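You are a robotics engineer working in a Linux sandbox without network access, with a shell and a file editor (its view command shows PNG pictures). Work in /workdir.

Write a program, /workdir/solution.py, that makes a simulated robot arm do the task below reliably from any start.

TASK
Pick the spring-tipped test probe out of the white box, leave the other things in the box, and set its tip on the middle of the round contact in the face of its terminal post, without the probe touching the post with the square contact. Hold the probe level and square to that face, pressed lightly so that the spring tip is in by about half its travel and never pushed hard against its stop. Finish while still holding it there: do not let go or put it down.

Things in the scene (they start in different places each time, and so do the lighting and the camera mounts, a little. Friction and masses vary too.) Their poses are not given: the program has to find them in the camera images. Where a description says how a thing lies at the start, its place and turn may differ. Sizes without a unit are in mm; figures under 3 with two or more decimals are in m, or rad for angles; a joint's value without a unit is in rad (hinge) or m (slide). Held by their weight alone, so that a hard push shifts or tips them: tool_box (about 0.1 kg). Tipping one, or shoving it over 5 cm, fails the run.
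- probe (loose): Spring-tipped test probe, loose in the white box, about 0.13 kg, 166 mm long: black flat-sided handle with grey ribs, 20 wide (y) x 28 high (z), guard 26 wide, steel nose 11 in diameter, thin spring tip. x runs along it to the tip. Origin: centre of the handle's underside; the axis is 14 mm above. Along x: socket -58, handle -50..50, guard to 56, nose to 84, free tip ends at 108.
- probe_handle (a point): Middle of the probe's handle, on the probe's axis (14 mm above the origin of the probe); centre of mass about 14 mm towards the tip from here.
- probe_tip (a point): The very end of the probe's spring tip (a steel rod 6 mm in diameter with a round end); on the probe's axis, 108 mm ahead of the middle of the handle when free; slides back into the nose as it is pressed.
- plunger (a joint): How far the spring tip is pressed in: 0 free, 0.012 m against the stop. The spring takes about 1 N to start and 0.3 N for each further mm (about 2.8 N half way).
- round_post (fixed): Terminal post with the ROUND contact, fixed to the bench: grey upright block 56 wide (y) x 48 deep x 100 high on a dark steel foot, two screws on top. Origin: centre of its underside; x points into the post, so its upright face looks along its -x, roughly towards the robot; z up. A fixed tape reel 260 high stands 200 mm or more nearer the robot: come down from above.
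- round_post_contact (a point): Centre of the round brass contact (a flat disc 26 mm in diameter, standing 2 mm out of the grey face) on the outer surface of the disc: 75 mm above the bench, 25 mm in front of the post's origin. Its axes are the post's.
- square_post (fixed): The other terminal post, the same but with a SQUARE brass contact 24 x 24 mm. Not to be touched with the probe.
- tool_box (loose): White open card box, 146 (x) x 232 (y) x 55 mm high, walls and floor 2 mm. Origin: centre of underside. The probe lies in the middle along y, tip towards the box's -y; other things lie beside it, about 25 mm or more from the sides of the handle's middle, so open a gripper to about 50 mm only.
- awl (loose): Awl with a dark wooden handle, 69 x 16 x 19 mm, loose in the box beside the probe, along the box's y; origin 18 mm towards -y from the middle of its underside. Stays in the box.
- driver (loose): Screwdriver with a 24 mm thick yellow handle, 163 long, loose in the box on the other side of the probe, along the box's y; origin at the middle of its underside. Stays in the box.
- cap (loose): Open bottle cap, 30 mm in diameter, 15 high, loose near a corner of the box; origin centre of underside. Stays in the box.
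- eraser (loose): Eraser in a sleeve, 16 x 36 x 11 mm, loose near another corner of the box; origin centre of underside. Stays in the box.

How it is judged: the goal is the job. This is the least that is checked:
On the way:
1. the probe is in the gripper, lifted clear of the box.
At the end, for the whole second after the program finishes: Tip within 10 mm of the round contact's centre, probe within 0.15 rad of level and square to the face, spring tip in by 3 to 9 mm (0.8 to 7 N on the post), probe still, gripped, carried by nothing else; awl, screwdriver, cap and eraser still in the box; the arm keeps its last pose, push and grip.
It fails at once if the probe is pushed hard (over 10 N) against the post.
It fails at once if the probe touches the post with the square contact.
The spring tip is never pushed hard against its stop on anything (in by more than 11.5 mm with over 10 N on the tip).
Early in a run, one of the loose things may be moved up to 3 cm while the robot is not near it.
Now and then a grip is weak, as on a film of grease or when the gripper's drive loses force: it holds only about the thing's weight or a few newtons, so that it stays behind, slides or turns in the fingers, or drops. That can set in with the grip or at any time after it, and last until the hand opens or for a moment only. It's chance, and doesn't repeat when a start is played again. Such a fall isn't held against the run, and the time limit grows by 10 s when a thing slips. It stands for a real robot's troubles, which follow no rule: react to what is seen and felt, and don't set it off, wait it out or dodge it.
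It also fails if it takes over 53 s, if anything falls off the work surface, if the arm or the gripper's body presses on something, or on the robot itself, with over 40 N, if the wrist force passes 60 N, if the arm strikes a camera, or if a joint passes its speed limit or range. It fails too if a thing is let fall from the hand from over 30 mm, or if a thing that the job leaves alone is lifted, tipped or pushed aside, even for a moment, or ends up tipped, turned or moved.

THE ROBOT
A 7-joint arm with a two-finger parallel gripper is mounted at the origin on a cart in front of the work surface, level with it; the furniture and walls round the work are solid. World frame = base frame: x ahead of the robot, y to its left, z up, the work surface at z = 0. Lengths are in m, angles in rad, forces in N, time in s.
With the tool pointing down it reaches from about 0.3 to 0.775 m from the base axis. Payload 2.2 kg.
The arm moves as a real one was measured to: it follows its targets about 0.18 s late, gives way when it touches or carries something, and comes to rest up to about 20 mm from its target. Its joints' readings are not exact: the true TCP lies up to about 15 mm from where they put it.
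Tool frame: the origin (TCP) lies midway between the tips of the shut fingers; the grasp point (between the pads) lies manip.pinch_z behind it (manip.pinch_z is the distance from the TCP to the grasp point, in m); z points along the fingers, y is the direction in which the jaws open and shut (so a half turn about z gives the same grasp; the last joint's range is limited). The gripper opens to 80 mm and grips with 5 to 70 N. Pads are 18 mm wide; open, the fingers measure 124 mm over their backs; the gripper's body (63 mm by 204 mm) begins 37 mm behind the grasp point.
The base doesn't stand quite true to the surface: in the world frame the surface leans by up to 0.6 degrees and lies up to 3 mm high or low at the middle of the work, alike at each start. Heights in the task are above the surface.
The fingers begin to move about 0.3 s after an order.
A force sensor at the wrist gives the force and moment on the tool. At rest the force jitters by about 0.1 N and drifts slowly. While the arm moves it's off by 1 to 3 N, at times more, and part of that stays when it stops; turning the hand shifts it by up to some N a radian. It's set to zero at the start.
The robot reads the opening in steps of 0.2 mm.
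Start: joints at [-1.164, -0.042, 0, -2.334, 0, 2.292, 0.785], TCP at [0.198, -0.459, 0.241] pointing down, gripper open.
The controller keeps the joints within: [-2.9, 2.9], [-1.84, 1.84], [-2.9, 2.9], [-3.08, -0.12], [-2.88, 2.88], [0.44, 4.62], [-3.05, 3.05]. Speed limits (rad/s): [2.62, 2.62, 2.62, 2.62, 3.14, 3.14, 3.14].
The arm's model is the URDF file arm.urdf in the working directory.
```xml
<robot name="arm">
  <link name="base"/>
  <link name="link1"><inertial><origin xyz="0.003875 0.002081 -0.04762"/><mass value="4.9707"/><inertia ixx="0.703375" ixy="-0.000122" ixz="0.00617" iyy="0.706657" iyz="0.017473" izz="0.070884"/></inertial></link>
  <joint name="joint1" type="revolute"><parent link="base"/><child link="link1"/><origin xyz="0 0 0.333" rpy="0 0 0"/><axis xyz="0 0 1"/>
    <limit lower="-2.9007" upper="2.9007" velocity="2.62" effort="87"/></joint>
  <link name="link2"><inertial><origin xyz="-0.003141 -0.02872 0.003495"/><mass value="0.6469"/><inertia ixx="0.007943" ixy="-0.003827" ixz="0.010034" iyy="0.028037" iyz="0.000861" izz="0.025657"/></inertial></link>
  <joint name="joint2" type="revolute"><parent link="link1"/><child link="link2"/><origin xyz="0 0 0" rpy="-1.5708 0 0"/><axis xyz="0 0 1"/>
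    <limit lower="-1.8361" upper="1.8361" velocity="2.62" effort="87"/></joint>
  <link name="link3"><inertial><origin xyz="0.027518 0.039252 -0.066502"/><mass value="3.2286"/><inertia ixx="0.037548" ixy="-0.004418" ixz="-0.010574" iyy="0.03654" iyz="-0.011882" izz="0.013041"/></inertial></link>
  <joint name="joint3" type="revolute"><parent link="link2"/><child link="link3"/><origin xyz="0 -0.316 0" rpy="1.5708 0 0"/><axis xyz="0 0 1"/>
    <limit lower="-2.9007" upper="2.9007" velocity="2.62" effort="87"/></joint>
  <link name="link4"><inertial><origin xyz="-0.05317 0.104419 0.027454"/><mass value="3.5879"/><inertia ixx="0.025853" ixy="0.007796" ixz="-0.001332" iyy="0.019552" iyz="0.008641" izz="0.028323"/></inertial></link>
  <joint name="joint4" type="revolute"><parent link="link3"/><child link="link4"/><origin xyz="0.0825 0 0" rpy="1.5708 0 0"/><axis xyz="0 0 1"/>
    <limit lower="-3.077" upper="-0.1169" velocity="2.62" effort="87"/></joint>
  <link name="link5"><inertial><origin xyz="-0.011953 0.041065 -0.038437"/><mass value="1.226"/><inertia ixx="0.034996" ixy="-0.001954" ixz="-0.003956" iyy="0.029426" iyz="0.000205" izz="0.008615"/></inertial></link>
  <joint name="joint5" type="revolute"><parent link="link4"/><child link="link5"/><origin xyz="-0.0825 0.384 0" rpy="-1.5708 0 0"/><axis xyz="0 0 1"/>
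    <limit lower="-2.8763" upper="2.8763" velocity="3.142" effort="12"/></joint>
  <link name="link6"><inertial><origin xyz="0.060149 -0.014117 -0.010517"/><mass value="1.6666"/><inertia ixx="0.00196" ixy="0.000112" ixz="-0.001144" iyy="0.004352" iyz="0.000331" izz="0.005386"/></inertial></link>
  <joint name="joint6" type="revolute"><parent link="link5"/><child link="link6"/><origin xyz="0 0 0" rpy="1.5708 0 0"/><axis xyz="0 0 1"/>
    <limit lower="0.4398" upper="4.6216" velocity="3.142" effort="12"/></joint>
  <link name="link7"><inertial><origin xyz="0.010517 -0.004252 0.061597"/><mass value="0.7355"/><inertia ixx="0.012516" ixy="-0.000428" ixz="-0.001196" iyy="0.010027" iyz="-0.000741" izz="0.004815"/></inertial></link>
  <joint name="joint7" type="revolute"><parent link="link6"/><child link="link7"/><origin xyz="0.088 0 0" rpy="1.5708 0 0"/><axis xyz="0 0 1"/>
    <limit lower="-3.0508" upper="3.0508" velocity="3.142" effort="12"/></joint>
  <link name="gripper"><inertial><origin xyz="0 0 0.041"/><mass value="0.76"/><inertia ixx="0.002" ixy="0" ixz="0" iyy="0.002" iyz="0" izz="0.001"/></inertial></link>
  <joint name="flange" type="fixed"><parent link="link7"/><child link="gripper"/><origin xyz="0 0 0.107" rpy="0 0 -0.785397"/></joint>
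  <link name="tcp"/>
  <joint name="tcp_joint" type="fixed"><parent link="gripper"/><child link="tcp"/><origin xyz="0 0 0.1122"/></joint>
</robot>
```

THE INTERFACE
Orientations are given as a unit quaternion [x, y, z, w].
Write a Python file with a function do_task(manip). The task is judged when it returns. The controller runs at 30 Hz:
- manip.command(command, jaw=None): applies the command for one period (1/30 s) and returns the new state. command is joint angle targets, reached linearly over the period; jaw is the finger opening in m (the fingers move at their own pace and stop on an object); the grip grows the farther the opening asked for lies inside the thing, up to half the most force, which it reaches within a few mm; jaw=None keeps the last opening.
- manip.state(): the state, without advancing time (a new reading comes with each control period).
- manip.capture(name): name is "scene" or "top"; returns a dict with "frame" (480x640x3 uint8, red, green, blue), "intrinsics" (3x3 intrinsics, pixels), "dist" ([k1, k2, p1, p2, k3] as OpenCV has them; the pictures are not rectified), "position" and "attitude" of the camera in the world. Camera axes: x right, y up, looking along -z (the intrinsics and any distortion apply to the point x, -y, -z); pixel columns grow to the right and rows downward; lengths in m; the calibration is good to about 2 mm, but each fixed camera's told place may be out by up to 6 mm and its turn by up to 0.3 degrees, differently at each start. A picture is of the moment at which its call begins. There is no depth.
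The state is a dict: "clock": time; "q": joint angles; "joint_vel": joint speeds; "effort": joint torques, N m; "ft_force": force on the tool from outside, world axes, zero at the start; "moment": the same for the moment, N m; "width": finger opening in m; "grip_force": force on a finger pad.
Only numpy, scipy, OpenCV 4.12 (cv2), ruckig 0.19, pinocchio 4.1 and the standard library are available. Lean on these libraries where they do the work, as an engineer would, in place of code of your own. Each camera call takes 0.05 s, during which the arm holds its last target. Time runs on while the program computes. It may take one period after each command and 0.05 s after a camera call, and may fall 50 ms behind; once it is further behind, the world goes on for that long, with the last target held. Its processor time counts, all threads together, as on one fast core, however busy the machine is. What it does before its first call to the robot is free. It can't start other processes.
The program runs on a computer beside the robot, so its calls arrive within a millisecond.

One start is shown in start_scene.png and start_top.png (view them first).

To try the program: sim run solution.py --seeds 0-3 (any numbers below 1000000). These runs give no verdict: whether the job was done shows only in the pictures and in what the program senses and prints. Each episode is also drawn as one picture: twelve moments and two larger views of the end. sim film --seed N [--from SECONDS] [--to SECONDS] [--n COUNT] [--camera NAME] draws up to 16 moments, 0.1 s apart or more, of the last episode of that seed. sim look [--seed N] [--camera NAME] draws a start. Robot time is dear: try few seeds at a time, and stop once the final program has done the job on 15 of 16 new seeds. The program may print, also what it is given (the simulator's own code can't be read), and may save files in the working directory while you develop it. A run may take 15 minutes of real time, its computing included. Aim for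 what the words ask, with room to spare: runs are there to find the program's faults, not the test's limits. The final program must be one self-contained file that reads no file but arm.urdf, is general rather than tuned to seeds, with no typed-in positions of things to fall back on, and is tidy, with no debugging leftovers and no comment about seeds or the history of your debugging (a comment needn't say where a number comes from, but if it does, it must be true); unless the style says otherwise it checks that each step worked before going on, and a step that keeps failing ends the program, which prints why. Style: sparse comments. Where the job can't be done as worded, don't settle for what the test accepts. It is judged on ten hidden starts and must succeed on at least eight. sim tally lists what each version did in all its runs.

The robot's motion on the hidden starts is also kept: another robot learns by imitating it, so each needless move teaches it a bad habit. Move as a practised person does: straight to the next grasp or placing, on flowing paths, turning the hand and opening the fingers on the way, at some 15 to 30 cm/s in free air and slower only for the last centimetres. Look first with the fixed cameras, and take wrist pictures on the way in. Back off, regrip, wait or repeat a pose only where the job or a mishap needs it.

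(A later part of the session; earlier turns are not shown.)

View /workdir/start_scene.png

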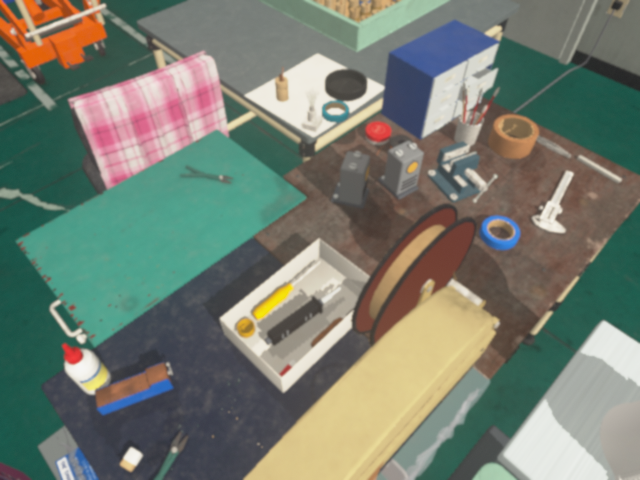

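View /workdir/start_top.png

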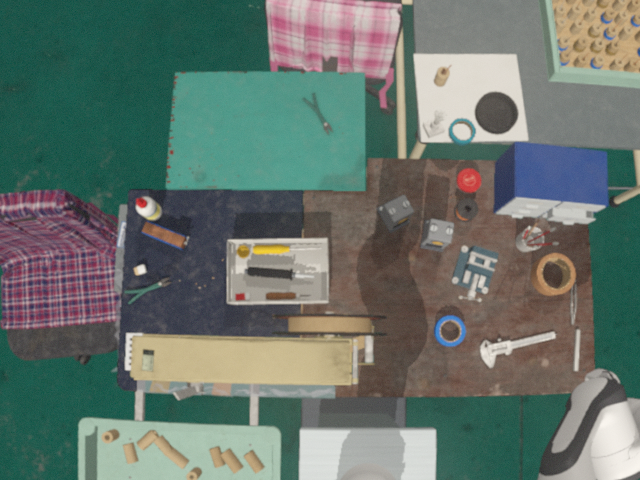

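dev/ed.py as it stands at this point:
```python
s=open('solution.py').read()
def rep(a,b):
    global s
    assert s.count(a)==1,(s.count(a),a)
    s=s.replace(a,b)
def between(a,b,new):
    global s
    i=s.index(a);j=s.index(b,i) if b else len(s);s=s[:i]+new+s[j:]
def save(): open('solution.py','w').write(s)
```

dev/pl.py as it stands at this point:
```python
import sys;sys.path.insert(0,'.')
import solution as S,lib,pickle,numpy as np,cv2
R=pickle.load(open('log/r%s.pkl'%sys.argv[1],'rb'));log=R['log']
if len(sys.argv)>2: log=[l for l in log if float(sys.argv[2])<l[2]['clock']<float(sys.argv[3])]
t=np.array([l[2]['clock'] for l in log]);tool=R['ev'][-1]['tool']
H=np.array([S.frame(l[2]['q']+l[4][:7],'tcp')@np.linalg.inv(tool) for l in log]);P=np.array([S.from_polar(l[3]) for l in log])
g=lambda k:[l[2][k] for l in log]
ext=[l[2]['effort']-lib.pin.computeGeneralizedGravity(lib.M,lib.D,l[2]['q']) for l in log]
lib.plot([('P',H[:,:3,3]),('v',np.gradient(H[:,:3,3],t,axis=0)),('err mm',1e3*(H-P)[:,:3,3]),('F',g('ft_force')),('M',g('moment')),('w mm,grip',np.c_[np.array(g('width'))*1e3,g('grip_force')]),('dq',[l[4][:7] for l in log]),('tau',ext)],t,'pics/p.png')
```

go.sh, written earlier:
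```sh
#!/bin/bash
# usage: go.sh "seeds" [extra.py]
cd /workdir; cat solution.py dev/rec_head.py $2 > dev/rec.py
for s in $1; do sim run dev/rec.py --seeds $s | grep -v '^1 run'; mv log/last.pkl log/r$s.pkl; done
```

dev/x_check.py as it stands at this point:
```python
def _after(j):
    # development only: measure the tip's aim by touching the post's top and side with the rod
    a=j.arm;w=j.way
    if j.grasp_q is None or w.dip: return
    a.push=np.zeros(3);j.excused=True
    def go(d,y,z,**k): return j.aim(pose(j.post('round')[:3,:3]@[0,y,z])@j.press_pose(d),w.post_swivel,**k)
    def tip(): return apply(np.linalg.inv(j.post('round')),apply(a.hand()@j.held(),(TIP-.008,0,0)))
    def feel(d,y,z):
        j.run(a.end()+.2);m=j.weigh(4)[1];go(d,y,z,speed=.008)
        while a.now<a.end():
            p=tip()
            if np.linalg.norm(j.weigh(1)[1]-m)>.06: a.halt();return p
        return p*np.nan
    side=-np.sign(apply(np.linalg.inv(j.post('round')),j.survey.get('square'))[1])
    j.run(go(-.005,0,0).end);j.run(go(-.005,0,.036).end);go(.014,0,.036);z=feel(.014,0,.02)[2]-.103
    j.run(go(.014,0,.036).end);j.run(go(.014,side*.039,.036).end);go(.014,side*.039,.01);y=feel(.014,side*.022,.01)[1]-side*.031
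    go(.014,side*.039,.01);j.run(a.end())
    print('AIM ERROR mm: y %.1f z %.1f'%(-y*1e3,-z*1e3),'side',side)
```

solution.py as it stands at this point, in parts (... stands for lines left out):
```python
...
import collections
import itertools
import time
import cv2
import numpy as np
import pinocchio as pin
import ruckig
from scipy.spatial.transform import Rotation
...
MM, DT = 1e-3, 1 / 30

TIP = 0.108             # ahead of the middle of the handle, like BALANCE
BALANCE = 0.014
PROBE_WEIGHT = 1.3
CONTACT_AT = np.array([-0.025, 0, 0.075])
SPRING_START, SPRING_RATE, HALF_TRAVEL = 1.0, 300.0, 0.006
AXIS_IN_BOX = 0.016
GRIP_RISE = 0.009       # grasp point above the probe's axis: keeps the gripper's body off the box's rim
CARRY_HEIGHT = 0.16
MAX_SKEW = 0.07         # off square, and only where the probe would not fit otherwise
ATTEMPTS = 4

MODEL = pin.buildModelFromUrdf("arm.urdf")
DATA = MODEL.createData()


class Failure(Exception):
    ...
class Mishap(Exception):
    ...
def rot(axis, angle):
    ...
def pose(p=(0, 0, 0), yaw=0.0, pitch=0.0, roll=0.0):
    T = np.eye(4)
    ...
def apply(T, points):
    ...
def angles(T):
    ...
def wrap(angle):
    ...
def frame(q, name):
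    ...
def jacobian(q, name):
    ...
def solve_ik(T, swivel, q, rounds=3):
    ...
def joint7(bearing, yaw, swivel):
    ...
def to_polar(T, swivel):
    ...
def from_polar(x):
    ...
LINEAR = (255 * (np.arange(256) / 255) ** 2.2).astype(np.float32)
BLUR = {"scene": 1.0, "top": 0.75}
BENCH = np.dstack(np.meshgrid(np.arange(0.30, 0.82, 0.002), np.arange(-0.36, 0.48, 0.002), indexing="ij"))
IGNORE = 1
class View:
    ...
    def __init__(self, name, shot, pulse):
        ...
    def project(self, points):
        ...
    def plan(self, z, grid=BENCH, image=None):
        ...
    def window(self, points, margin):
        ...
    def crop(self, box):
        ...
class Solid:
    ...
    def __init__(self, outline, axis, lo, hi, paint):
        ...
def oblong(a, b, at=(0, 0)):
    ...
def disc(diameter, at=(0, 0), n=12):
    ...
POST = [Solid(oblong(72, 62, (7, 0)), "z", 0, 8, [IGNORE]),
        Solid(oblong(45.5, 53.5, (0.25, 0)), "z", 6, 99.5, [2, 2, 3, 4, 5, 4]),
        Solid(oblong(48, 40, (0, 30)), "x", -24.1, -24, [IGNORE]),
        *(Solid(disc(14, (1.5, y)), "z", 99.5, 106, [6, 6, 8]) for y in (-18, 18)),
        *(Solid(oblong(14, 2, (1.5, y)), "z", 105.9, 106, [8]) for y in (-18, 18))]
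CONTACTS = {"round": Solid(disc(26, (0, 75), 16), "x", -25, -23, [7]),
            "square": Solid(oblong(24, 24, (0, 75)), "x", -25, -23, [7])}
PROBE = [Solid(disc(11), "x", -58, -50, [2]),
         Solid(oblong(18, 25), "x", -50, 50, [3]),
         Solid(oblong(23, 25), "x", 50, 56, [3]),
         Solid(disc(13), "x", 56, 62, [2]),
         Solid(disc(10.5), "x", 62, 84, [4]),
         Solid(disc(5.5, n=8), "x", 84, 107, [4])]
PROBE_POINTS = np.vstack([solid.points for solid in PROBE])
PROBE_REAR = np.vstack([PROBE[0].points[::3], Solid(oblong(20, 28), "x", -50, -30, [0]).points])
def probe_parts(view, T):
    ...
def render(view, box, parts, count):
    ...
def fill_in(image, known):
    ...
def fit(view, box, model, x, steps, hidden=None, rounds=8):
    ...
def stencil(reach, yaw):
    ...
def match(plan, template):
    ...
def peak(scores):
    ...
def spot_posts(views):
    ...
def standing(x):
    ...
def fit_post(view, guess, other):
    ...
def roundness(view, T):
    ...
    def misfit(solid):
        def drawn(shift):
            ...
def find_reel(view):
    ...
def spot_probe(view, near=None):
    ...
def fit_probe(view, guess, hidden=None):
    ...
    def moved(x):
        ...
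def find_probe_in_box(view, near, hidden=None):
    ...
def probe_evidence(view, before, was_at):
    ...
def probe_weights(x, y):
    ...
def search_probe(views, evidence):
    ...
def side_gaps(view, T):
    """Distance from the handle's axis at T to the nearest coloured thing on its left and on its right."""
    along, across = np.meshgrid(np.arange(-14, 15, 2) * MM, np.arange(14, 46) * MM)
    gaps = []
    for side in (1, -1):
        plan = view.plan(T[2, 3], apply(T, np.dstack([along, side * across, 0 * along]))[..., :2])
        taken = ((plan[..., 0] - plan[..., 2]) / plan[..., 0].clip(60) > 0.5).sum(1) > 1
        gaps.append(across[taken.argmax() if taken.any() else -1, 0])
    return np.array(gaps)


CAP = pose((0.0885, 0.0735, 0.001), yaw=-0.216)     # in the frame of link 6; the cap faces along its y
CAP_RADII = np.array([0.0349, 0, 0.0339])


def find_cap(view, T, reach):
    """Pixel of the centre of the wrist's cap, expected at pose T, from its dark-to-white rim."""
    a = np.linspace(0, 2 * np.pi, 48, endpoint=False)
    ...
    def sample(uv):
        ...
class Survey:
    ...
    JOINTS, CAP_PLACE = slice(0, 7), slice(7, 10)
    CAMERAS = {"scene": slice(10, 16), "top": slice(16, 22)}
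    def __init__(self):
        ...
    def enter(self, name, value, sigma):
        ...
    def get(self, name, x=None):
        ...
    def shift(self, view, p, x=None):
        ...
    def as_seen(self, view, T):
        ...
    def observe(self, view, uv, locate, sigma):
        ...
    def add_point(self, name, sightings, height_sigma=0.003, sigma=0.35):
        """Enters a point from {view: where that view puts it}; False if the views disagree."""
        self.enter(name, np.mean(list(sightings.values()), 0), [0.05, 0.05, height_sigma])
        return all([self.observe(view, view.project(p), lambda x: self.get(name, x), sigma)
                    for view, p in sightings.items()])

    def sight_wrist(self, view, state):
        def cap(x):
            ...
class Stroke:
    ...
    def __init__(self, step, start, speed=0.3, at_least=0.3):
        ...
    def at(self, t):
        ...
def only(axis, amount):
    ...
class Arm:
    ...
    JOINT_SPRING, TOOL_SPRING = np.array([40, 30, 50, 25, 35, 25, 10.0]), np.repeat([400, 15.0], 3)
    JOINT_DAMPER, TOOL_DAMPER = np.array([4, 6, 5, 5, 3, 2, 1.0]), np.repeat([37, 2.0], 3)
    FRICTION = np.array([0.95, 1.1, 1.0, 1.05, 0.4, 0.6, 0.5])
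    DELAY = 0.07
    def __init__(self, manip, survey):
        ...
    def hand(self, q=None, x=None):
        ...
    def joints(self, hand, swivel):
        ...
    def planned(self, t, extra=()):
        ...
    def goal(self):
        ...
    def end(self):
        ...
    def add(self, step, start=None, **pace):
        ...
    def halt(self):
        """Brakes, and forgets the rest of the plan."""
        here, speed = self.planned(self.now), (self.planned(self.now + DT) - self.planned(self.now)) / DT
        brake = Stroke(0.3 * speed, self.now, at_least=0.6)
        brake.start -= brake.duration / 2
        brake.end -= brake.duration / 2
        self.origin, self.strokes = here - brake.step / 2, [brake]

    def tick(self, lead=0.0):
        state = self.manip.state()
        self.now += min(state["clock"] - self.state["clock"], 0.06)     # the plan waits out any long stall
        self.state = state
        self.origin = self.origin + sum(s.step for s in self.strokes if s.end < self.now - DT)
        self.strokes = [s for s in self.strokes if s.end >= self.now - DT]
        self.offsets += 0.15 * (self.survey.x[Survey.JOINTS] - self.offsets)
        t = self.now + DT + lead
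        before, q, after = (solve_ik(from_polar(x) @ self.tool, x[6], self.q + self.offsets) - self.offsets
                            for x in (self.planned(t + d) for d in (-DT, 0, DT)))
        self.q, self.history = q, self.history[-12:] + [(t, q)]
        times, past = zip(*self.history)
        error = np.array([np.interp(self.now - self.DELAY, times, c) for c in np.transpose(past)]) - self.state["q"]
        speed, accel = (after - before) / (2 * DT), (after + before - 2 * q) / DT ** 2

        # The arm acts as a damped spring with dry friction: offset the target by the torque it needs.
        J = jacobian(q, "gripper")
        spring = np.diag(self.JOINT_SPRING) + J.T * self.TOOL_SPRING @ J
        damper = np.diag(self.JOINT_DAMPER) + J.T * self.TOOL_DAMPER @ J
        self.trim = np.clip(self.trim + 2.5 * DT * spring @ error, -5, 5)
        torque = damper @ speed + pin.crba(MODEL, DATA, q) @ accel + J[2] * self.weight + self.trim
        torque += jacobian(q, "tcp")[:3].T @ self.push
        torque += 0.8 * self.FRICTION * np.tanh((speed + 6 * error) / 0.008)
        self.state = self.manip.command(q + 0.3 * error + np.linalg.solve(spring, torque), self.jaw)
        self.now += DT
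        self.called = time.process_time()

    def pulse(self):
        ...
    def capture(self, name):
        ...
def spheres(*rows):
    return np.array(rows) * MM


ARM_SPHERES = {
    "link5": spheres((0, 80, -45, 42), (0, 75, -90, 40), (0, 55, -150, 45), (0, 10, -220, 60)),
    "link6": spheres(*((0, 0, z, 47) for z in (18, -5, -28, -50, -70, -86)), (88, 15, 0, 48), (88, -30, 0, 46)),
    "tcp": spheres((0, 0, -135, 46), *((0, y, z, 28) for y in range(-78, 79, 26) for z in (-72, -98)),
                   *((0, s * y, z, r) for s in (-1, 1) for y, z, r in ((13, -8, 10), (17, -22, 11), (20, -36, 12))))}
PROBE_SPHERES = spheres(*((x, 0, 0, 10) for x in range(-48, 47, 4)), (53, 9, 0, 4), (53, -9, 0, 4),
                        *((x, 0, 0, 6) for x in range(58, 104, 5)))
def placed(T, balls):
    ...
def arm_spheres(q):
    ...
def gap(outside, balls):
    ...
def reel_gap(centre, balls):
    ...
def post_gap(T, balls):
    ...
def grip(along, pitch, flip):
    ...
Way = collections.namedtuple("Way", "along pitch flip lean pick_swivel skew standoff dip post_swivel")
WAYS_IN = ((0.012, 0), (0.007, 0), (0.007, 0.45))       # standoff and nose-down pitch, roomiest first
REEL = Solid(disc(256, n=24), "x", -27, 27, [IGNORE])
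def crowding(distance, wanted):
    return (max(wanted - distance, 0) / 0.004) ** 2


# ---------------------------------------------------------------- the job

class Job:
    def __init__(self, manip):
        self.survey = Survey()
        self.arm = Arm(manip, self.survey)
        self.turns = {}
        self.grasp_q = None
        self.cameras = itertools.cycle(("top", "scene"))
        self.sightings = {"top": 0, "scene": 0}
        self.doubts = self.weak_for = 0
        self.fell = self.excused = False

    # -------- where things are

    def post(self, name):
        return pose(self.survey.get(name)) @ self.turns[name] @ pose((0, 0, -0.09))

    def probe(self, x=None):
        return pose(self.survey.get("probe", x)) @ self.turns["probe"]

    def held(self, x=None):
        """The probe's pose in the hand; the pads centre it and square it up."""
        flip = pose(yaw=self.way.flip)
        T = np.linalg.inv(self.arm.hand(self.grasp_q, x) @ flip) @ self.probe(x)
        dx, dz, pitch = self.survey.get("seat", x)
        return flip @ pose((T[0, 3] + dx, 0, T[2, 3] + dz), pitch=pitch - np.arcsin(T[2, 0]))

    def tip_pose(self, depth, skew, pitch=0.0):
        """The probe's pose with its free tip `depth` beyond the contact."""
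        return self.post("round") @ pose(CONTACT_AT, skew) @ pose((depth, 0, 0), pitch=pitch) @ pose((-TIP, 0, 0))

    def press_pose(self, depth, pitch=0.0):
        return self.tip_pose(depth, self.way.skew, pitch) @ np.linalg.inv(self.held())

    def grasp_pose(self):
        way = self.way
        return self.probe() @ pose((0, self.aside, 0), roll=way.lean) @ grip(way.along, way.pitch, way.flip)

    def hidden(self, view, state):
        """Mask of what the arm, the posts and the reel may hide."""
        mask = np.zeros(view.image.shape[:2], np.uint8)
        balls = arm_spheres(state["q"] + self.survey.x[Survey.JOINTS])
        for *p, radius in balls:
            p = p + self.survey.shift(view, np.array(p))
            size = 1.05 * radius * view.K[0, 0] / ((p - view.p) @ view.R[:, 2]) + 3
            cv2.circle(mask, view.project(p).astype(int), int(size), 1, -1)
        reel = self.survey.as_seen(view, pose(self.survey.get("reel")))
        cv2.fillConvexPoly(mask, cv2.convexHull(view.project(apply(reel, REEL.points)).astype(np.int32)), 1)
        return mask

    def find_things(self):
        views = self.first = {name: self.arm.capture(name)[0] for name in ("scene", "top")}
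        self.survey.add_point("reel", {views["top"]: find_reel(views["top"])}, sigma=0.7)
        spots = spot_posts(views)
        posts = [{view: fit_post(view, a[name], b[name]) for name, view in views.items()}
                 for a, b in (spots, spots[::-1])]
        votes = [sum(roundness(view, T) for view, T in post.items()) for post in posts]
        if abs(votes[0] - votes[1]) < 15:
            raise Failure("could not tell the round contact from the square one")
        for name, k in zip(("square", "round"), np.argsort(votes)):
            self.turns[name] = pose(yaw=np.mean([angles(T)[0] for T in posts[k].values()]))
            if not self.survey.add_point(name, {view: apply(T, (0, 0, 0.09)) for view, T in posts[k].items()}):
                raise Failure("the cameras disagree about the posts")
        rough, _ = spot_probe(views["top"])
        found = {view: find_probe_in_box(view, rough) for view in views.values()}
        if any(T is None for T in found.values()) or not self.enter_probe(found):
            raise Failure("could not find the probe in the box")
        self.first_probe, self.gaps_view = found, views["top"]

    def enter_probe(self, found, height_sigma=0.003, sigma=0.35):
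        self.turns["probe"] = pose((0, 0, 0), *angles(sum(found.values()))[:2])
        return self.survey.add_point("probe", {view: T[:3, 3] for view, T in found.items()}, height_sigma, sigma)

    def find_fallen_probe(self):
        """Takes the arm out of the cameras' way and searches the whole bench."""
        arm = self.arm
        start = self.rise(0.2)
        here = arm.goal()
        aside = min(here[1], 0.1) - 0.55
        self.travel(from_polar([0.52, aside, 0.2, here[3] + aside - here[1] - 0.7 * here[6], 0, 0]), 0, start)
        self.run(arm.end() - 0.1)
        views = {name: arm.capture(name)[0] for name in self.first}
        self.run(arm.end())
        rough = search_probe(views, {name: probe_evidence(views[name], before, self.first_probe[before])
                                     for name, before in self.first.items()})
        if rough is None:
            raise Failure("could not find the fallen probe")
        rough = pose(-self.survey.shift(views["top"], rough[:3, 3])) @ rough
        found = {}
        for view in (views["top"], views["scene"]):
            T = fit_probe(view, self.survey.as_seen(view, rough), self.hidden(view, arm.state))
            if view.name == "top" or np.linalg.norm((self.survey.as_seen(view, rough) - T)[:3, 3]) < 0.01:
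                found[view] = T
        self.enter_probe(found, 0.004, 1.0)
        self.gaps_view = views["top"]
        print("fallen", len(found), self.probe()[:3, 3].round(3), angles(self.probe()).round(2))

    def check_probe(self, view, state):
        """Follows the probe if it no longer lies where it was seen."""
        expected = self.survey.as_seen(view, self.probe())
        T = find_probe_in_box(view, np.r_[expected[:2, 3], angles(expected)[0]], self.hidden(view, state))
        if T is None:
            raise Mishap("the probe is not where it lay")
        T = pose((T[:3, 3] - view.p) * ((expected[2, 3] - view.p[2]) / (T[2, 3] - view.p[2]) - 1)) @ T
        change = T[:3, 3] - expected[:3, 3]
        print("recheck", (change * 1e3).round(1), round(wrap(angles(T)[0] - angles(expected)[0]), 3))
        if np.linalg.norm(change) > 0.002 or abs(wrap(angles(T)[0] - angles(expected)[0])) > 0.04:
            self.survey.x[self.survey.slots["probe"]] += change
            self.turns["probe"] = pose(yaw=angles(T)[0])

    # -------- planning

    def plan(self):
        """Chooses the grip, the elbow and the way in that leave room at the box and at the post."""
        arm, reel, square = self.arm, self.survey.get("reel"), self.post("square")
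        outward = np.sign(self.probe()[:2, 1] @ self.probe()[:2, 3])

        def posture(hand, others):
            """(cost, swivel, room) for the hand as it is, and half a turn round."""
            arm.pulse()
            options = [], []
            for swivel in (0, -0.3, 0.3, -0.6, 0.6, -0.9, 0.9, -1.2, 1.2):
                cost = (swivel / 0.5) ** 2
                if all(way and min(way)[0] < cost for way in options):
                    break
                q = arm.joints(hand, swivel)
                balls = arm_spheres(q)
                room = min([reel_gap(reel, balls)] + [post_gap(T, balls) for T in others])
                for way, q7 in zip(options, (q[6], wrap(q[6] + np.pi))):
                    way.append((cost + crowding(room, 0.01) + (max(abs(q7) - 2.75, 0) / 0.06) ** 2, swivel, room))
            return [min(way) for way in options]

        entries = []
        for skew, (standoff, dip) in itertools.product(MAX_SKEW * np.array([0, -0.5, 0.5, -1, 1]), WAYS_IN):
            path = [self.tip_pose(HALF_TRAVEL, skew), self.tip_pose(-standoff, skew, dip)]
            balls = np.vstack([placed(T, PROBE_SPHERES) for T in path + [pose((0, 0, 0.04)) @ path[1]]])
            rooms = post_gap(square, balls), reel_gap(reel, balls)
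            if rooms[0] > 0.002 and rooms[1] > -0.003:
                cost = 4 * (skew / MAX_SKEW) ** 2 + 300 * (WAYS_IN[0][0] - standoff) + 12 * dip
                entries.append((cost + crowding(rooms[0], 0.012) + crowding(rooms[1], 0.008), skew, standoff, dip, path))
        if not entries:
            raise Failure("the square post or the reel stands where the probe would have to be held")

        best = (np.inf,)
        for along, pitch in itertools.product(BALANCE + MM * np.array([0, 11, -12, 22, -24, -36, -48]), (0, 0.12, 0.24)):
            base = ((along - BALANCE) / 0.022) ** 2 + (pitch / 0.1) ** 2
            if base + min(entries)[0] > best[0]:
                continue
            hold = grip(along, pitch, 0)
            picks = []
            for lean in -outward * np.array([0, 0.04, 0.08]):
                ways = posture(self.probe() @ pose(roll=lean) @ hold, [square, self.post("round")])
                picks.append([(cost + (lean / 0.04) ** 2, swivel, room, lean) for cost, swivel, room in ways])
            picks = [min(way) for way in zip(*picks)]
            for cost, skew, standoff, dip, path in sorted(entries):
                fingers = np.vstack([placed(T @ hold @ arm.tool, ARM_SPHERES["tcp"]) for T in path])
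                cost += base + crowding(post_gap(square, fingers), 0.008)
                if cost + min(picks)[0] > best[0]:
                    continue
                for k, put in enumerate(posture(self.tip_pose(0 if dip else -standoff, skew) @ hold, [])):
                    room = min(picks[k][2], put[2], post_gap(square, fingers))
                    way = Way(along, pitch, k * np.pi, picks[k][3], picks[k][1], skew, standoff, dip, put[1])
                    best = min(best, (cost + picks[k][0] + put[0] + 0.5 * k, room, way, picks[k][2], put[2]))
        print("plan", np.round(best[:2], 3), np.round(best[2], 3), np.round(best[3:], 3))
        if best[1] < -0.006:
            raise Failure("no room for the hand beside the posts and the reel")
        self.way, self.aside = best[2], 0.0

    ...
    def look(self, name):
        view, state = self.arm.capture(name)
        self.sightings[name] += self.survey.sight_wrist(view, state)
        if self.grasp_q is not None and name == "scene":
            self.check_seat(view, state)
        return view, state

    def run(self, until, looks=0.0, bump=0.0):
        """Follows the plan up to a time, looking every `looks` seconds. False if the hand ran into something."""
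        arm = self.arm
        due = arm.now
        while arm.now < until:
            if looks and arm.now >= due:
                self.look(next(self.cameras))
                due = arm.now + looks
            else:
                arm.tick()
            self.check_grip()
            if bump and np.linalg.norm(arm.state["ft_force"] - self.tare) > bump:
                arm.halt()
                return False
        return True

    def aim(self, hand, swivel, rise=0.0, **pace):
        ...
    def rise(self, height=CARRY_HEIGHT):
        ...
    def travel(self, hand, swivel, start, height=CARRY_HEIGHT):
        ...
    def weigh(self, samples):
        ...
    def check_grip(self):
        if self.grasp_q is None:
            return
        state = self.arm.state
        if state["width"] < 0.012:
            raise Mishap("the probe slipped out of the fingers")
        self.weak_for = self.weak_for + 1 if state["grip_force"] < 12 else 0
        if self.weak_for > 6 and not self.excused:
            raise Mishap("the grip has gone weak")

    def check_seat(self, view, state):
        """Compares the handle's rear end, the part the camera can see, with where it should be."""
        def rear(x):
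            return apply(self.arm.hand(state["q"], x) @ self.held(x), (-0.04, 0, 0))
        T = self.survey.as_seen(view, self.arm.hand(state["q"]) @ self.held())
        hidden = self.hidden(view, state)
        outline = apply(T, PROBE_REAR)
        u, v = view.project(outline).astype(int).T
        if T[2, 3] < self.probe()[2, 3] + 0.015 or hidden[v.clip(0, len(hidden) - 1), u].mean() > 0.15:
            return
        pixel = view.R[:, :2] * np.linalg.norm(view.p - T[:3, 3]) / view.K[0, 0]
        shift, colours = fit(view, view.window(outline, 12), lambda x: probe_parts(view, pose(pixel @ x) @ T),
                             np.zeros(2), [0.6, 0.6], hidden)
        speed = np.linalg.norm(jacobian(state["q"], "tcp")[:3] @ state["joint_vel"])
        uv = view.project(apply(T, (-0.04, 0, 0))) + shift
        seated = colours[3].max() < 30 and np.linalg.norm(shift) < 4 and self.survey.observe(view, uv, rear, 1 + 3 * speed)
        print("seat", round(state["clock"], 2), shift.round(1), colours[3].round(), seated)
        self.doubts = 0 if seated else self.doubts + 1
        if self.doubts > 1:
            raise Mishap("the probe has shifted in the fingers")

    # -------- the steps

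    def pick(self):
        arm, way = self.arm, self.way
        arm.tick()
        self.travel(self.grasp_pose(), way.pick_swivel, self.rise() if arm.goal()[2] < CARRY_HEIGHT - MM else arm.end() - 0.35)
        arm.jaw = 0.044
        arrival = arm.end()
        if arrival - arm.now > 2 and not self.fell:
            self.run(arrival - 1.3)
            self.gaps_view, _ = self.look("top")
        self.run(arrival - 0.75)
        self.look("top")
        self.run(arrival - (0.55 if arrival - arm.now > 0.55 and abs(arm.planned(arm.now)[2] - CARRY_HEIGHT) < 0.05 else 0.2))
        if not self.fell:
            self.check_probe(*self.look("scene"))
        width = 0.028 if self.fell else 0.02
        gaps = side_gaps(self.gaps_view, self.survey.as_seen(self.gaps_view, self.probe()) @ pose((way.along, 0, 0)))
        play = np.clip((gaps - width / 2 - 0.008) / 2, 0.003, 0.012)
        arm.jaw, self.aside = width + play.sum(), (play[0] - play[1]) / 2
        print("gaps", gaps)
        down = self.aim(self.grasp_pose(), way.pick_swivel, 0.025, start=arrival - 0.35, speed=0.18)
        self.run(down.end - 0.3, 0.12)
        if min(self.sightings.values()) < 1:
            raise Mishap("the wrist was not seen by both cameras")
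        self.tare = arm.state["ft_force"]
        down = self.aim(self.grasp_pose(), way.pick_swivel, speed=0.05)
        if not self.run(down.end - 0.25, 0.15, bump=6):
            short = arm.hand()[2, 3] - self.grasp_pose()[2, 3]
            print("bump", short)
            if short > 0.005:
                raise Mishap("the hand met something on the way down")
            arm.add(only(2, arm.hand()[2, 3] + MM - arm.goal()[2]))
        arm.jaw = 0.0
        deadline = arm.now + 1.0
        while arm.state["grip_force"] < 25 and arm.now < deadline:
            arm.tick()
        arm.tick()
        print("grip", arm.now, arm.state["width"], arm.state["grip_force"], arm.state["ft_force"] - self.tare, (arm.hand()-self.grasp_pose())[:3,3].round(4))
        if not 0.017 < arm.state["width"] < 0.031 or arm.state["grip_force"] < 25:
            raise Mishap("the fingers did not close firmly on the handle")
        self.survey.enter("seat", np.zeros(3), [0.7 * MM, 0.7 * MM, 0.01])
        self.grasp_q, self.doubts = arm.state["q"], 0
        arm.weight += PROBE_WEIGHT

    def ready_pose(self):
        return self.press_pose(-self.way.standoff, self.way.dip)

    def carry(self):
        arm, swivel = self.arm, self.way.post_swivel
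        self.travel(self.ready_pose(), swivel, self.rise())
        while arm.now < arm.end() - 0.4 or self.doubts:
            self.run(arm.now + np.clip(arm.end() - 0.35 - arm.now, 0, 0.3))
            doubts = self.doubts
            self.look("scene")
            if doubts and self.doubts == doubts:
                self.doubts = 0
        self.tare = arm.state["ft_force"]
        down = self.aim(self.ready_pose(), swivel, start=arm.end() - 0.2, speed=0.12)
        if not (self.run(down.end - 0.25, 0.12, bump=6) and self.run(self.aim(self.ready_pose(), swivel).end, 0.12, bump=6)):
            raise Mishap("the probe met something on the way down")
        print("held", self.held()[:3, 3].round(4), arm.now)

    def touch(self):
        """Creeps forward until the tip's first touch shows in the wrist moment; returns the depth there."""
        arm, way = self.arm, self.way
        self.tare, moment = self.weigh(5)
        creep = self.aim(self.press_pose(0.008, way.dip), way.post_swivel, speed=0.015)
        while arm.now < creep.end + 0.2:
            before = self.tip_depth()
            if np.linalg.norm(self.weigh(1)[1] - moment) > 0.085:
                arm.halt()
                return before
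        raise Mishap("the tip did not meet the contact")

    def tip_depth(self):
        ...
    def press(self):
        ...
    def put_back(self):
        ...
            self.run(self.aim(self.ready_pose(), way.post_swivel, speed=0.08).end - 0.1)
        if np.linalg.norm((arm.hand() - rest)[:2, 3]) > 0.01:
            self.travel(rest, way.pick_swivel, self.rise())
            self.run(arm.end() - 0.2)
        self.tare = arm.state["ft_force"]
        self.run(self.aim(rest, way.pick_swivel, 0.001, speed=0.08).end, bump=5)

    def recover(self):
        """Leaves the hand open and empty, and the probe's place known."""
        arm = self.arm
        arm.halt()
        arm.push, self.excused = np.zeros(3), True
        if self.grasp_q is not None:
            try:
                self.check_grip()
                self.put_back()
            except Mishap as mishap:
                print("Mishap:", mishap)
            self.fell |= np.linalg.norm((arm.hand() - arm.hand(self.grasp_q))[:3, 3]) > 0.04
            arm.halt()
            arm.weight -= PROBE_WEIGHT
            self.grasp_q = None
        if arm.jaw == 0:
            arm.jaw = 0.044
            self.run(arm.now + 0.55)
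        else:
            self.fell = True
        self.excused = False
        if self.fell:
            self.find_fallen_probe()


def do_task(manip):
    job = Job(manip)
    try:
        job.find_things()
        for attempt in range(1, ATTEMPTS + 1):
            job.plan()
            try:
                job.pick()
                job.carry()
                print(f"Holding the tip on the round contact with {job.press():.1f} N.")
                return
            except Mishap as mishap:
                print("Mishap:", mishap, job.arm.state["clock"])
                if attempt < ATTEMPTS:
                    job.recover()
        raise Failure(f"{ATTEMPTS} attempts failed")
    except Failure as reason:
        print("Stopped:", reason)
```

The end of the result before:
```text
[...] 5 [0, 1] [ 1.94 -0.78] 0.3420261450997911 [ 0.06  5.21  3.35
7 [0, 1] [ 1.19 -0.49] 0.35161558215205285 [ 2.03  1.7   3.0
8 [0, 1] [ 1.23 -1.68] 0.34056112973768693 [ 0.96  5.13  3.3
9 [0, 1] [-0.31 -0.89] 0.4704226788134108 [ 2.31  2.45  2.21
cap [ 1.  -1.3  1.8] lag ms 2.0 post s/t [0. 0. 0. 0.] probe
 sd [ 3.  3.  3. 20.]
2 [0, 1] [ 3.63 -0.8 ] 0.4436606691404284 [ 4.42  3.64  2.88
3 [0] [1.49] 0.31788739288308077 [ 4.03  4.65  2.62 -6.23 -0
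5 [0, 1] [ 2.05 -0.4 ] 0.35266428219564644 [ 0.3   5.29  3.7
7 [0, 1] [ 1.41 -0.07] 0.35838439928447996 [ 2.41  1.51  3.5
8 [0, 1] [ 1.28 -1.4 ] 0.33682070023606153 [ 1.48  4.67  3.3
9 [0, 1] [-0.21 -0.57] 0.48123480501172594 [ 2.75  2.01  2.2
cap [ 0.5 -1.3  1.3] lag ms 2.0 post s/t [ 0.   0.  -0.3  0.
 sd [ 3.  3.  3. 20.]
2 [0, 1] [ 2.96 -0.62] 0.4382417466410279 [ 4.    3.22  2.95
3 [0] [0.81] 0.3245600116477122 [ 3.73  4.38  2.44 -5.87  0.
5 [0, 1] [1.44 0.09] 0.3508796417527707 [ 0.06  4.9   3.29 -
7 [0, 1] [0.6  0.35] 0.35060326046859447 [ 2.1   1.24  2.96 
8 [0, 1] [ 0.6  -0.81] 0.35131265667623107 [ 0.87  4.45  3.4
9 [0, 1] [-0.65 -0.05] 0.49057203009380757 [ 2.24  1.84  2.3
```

```bash
cd /workdir; python3 - <<'E'
import sys;sys.path.insert(0,'dev')
from ed import *
rep('(0.0885, 0.0735, 0.001)','(0.0895, 0.0722, 0.0028)')
rep('AXIS_IN_BOX = 0.016\n','AXIS_IN_BOX = 0.016\nBENCH_LEVEL = -0.003    # the surface, in the base frame\nFINGER = 0.022          # thickness\n')
rep("self.enter(name, np.mean(list(sightings.values()), 0), [","self.enter(name, np.mean(list(sightings.values()), 0) + [0, 0, BENCH_LEVEL], [")
rep("*((0, s * y, z, r) for s in (-1, 1) for y, z, r in ((13, -8, 10), (17, -22, 11), (20, -36, 12))))}",
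    "*((0, y, z, 12) for y in (-21, 21) for z in (-10, -23, -36)))}")
rep("np.arange(14, 46) * MM","np.arange(14, 60) * MM")
rep("np.arange(-14, 15, 2) * MM","np.arange(-12, 13, 2) * MM")
rep('''        return self.probe() @ pose((0, self.aside, 0), roll=way.lean) @ grip(way.along, way.pitch, way.flip)
''','''        over_rim = max(0.073 * abs(way.lean) + 0.02 * way.pitch - 0.003, 0)     # a tilted body dips towards the rim
        return self.probe() @ pose((0, self.aside, over_rim), roll=way.lean) @ grip(way.along, way.pitch, way.flip)

    def side_room(self, along):
        """Room for a finger's inner face to stand off the probe's axis, left and right."""
        T = self.survey.as_seen(self.overhead, self.probe()) @ pose((along, 0, 0))
        return side_gaps(self.overhead, T) - FINGER
''')
s_=None
rep('self.first_probe, self.gaps_view = found','self.first_probe, self.overhead = found')
rep('self.gaps_view = views["top"]','self.overhead = views["top"]')
rep('''            base = ((along - BALANCE) / 0.022) ** 2 + (pitch / 0.1) ** 2
''','''            base = ((along - BALANCE) / 0.022) ** 2 + (pitch / 0.1) ** 2 + crowding(self.side_room(along).min(), 0.018)
''')
rep("for lean in -outward * np.array([0, 0.04, 0.08]):","for lean in -outward * np.array([0, 0.04, 0.08] if pitch < 0.2 else [0, 0.04]):")
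rep("cost + picks[k][0] + put[0] + 0.5 * k, room","cost + picks[k][0] + put[0] + 0.4 * abs(k * np.pi - flip) ** turning, room")
rep("0.4 * abs(k * np.pi - flip) ** turning","(3 if self.way else 0.5) * (k != flipped)")
rep('''        best = (np.inf,)
''','''        best, flipped = (np.inf,), bool(self.way and self.way.flip)
''')
rep("        self.grasp_q = None\n        self.cameras","        self.way = self.grasp_q = None\n        self.opening = 0.038\n        self.cameras")
between('    def check_probe','    # -------- planning','''    def follow_probe(self, view, state):
        """Takes up the probe's new place if it no longer lies where it was seen; True if so."""
        expected = self.survey.as_seen(view, self.probe())
        T = find_probe_in_box(view, np.r_[expected[:2, 3], angles(expected)[0]], self.hidden(view, state))
        if T is None:
            raise Mishap("the probe is not where it lay")
        ray = T[:3, 3] - view.p
        change = view.p + ray * (expected[2, 3] - view.p[2]) / ray[2] - expected[:3, 3]
        print("recheck", (change * 1e3).round(1), round(wrap(angles(T)[0] - angles(expected)[0]), 3))
        if np.linalg.norm(change) < 0.002 and abs(wrap(angles(T)[0] - angles(expected)[0])) < 0.04:
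            return False
        self.survey.x[self.survey.slots["probe"]] += change
        self.turns["probe"] = pose(yaw=angles(T)[0])
        return True

''')
rep('''                arm.halt()
                return False
''','''                arm.stop_here()
                return False
''')
rep('''    def tick(self, lead''','''    def stop_here(self):
        """Forgets the plan and lets the target fall back to where the hand really is."""
        self.origin, self.strokes = self.planned(self.now), []
        self.add(to_polar(self.hand(), self.origin[6]) - self.origin, at_least=0.2)

    def tick(self, lead''')
rep("np.linalg.norm(shift) < 4 and","np.linalg.norm(shift) < 2.6 and")
between('    def pick(self','    def ready_pose','''    def approach(self):
        """Goes to just above the probe, with a last look at it and at the wrist on the way."""
        arm = self.arm
        arm.tick()
        risen = self.rise()
        self.travel(self.grasp_pose(), self.way.pick_swivel, risen)
        arm.jaw = self.opening
        if arm.end() - arm.now > 2 and not self.fell:
            self.run(arm.end() - 1.3)
            self.overhead, _ = self.look("top")
        self.run(arm.end() - 0.75)
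        self.look("top")
        self.run(max(arm.end() - 0.55, risen + 0.15))
        if not self.fell and self.follow_probe(*self.look("scene")):
            self.plan()
            self.travel(self.grasp_pose(), self.way.pick_swivel, arm.now)
        half = 0.014 if self.fell else 0.01         # a fallen probe may lie on its side
        play = np.clip((self.side_room(self.way.along) - half) / 2, 0.003, 0.009)
        self.opening, self.aside = 2 * half + play.sum(), (play[0] - play[1]) / 2
        arm.jaw = self.opening
        print("play", play)
        down = self.aim(self.grasp_pose(), self.way.pick_swivel, 0.03, start=arm.end() - 0.35, speed=0.18)
        self.run(down.end - 0.3, 0.12)
        if min(self.sightings.values()) < 1:
            raise Mishap("the wrist was not seen by both cameras")

    def pick(self):
        arm = self.arm
        self.tare = arm.state["ft_force"]
        down = self.aim(self.grasp_pose(), self.way.pick_swivel, speed=0.05)
        if self.run(down.end - 0.25, 0.2, bump=6):
            arm.jaw = 0.0
            self.run(down.end, bump=6)
        if arm.goal()[2] > self.grasp_pose()[2, 3] + 0.004:
            arm.jaw = self.opening
            raise Mishap("the hand met something on the way down")
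        if not self.close():
            arm.jaw = self.opening
            self.run(arm.now + 0.5)
            if not self.close():
                raise Mishap("the fingers did not close firmly on the handle")
        print("grip", arm.now, arm.state["width"], arm.state["grip_force"], arm.state["ft_force"] - self.tare, (arm.hand()-self.grasp_pose())[:3,3].round(4))
        self.survey.enter("seat", np.zeros(3), [0.7 * MM, 0.7 * MM, 0.01])
        self.grasp_q, self.doubts = arm.state["q"], 0
        arm.weight += PROBE_WEIGHT

    def close(self):
        arm = self.arm
        arm.jaw, deadline, firm = 0.0, arm.now + 0.9, 0
        while firm < 2 and arm.now < deadline:
            arm.tick()
            firm = firm + 1 if arm.state["grip_force"] > 25 else 0
        return firm == 2 and 0.017 < arm.state["width"] < 0.031

''')
between('        while arm.now < arm.end() - 0.4 or','        self.tare = arm.state["ft_force"]\n        down = self.aim(self.ready','''        while arm.now < arm.end() - 0.4:
            self.run(arm.now + (0 if self.doubts else min(arm.end() - 0.35 - arm.now, 0.3)))
            self.look("scene")
''')
rep('''        print("held"''','''        if self.doubts:
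            self.look("scene")
        print("held"''')
between('    def recover','def do_task','''    def recover(self):
        """Leaves the hand empty and the probe's place known."""
        arm = self.arm
        arm.halt()
        arm.push, self.laying_down = np.zeros(3), True
        if self.grasp_q is None:
            self.fell = True
        else:
            try:
                if arm.state["width"] > EMPTY:
                    self.put_back()
            except Mishap as mishap:
                print(f"Mishap: {mishap}.")
                arm.halt()
            moved = (arm.hand() - arm.hand(self.grasp_q))[:3, 3]
            self.fell |= np.linalg.norm(moved[:2]) > 0.015 or moved[2] > 0.08
            self.grasp_q, arm.weight = None, arm.weight - PROBE_WEIGHT
        if arm.jaw == 0 and arm.state["width"] > EMPTY:
            arm.jaw = self.opening
            self.run(arm.now + 0.5)
        self.laying_down = False
        if self.fell:
            self.find_fallen_probe()


''')
rep("self.fell = self.excused = False","self.fell = self.laying_down = False")
rep("not self.excused:","not self.laying_down:")
rep('state["width"] < 0.012','state["width"] < EMPTY')
rep("CARRY_HEIGHT = 0.16\n","EMPTY = 0.014           # fingers closer than this hold nothing\nCARRY_HEIGHT = 0.16\n")
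rep("                job.pick()\n","                job.approach()\n                job.pick()\n")
rep('''        self.doubts = 0 if seated else''','''        self.doubts = 0 if seated else''')
rep("""        if self.grasp_q is not None and name == "scene":""","""        if self.grasp_q is not None and name == "scene":""")
save()
E
sed -i 's/j.excused=True/j.laying_down=True/' dev/x_check.py
dev/go.sh "11 1" dev/x_check.py | grep -v 'drawn\|printed'; python3 dev/pl.py 1
```

View /workdir/pics/p.png

```text
seed 11: ran (18.81 s, 0.53 s of it while the program computed)
  peaks (forces smoothed over 0.04 s; joint_speed as a share of its limit): {'wrist_N': 3.02, 'joint_speed': 0.66}
    plan [4.482 0.007] [-0.022  0.     3.142 -0.     0.     0.035  0.012  0.     0.   ] [0.05  0.027]
    bow [np.float64(0.099)]
    recheck [ 0.1 -0.2 -0. ] 0.009
    play [0.009  0.0075]
    grip 5.193333333333328 0.02016 33.99241194343351 [-0.37218186 -0.61181151  0.36507938] [-0.0004  0.0001 -0.0004]
    bow [np.float64(0.075)]
    seat 7.12 [-0.3  1.9] [5. 5. 5.] True
    seat 7.47 [-0.4  2. ] [5. 5. 5.] True
    seat 7.92 [-0.3  0.2] [3. 3. 3.] True
    seat 8.21 [ 0.  -0.6] [3. 3. 3.] True
    seat 8.84 [ 0.8 -0.9] [3. 3. 3.] True
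    held [-0.0209  0.     -0.0089] 8.893333333333318
    face 0.5
    force 2.61 5.7 [-2.5 -0.5  0.1]
    Holding the tip on the round contact with 2.6 N.
    AIM ERROR mm: y 6.0 z -1.0 side -1.0
seed 1: stopped at 37.39 s: the program stopped with an error, or used up its computing time (37.39 s, 0.74 s of it while the program computed)
  peaks (forces smoothed over 0.04 s; joint_speed as a share of its limit): {'wrist_N': 5.82, 'joint_speed': 0.72}
    Traceback (most recent call last):
      File "/workdir/dev/rec.py", line 1149, in do_task
        _pk.dump(dict(log=r.log,shots=r.shots,ev=r.ev,slots=_J[0].survey.slots,turns=_J[0].turns),open('log/last.pkl','wb'))
        ~~~~~~~~^^^^^^^^^^^^^^^^^^^^^^^^^^^^^^^^^^^^^^^^^^^^^^^^^^^^^^^^^^^^^^^^^^^^^^^^^^^^^^^^^^^^^^^^^^^^^^^^^^^^^^^^^^^^
    OSError: [Errno 27] File too large
    plan [1.8308e+01 9.0000e-03] [ 0.014  0.24   0.    -0.     0.    -0.035  0.007  0.45   0.   ] [0.046 0.009]
    bow [np.float64(0.076)]
    recheck [ 0.3 -0.5 -0. ] 0.009
    play [0.008  0.0085]
    grip 5.393333333333325 0.01968 34.915841817855835 [-0.46364385  0.04438749 -0.71804872] [ 0.0001 -0.0001  0.0003]
    bow [np.float64(0.002)]
    seat 6.67 [0.1 0. ] [6. 5. 4.] True
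    seat 7.02 [ 0.  -0.3] [5. 5. 4.] True
    seat 7.37 [-1.5 -0.8] [2. 2. 2.] True
    Mishap: the probe met something on the way down 8.3333
    bow [np.float64(0.003)]
    plan [1.7918e+01 1.0000e-02] [ 0.014  0.24   0.    -0.     0.    -0.035  0.007  0.45   0.   ] [0.047 0.01 ]
    bow [np.float64(0.073)]
    recheck [-0.4 -0.4  0. ] -0.02
    play [0.008  0.0085]
    grip 14.784966666666625 0.01968 34.91487979888916 [-0.21451456 -0.39742135 -0.57245172] [ 0.0002 -0.0004  0.0004]
    bow [np.float64(0.002)]
    seat 16.06 [0.  0.3] [6. 5. 4.] True
    seat 16.41 [-0.2  0.2] [5. 5. 4.] True
    seat 16.76 [-1.3 -0.3] [2. 2. 2.] True
    Mishap: the probe met something on the way down 17.725
    bow [np.float64(0.003)]
    plan [1.7829e+01 1.0000e-02] [ 0.014  0.24   0.    -0.     0.    -0.035  0.007  0.45   0.   ] [0.047 0.01 ]
    bow [np.float64(0.073)]
    recheck [-1.2  1.3 -0. ] -0.022
    play [0.008  0.0085]
    grip 24.076600000000326 0.01968 34.91732597351074 [ 0.52315602 -0.24782043  1.15513704] [ 0.0002 -0.0002  0.0007]
    bow [np.float64(0.002)]
    seat 25.32 [-0.7  1.6] [5. 5. 4.] True
    seat 25.73 [-0.3  0.4] [5. 5. 4.] True
    seat 26.08 [-1.3 -0.4] [2. 2. 2.] True
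    Mishap: the probe met something on the way down 27.0167
    bow [np.float64(0.002)]
    plan [1.7741e+01 3.0000e-03] [ 0.036  0.12   0.    -0.     0.    -0.035  0.007  0.45  -0.3  ] [0.049 0.003]
    bow [np.float64(0.073)]
    recheck [-1.7  1.8  0. ] -0.02
    plan [1.7728e+01 3.0000e-03] [ 0.036  0.12   0.    -0.     0.    -0.035  0.007  0.45  -0.3  ] [0.047 0.003]
    bow [np.float64(0.075)]
    play [0.009 0.007]
    grip 33.5016666666673 0.01992 34.864237904548645 [ 0.5162938  -0.51407029 -0.64573114] [ 0.0001 -0.0001  0.0005]
    bow [np.float64(0.002)]
    seat 34.77 [0.1 0.8] [5. 4. 4.] True
    seat 35.12 [-0.1  0.5] [5. 4. 4.] True
    seat 35.48 [-0.6 -0.4] [2. 2. 2.] True
    held [-0.0347  0.     -0.0139] 36.13500000000051
    face -6.2
    Mishap: the probe met too much resistance 37.3917
    Stopped: 4 attempts failed
Traceback (most recent call last):
  File "/workdir/dev/pl.py", line 3, in <module>
    R=pickle.load(open('log/r%s.pkl'%sys.argv[1],'rb'));log=R['log']
_pickle.UnpicklingError: pickle data was truncated
```

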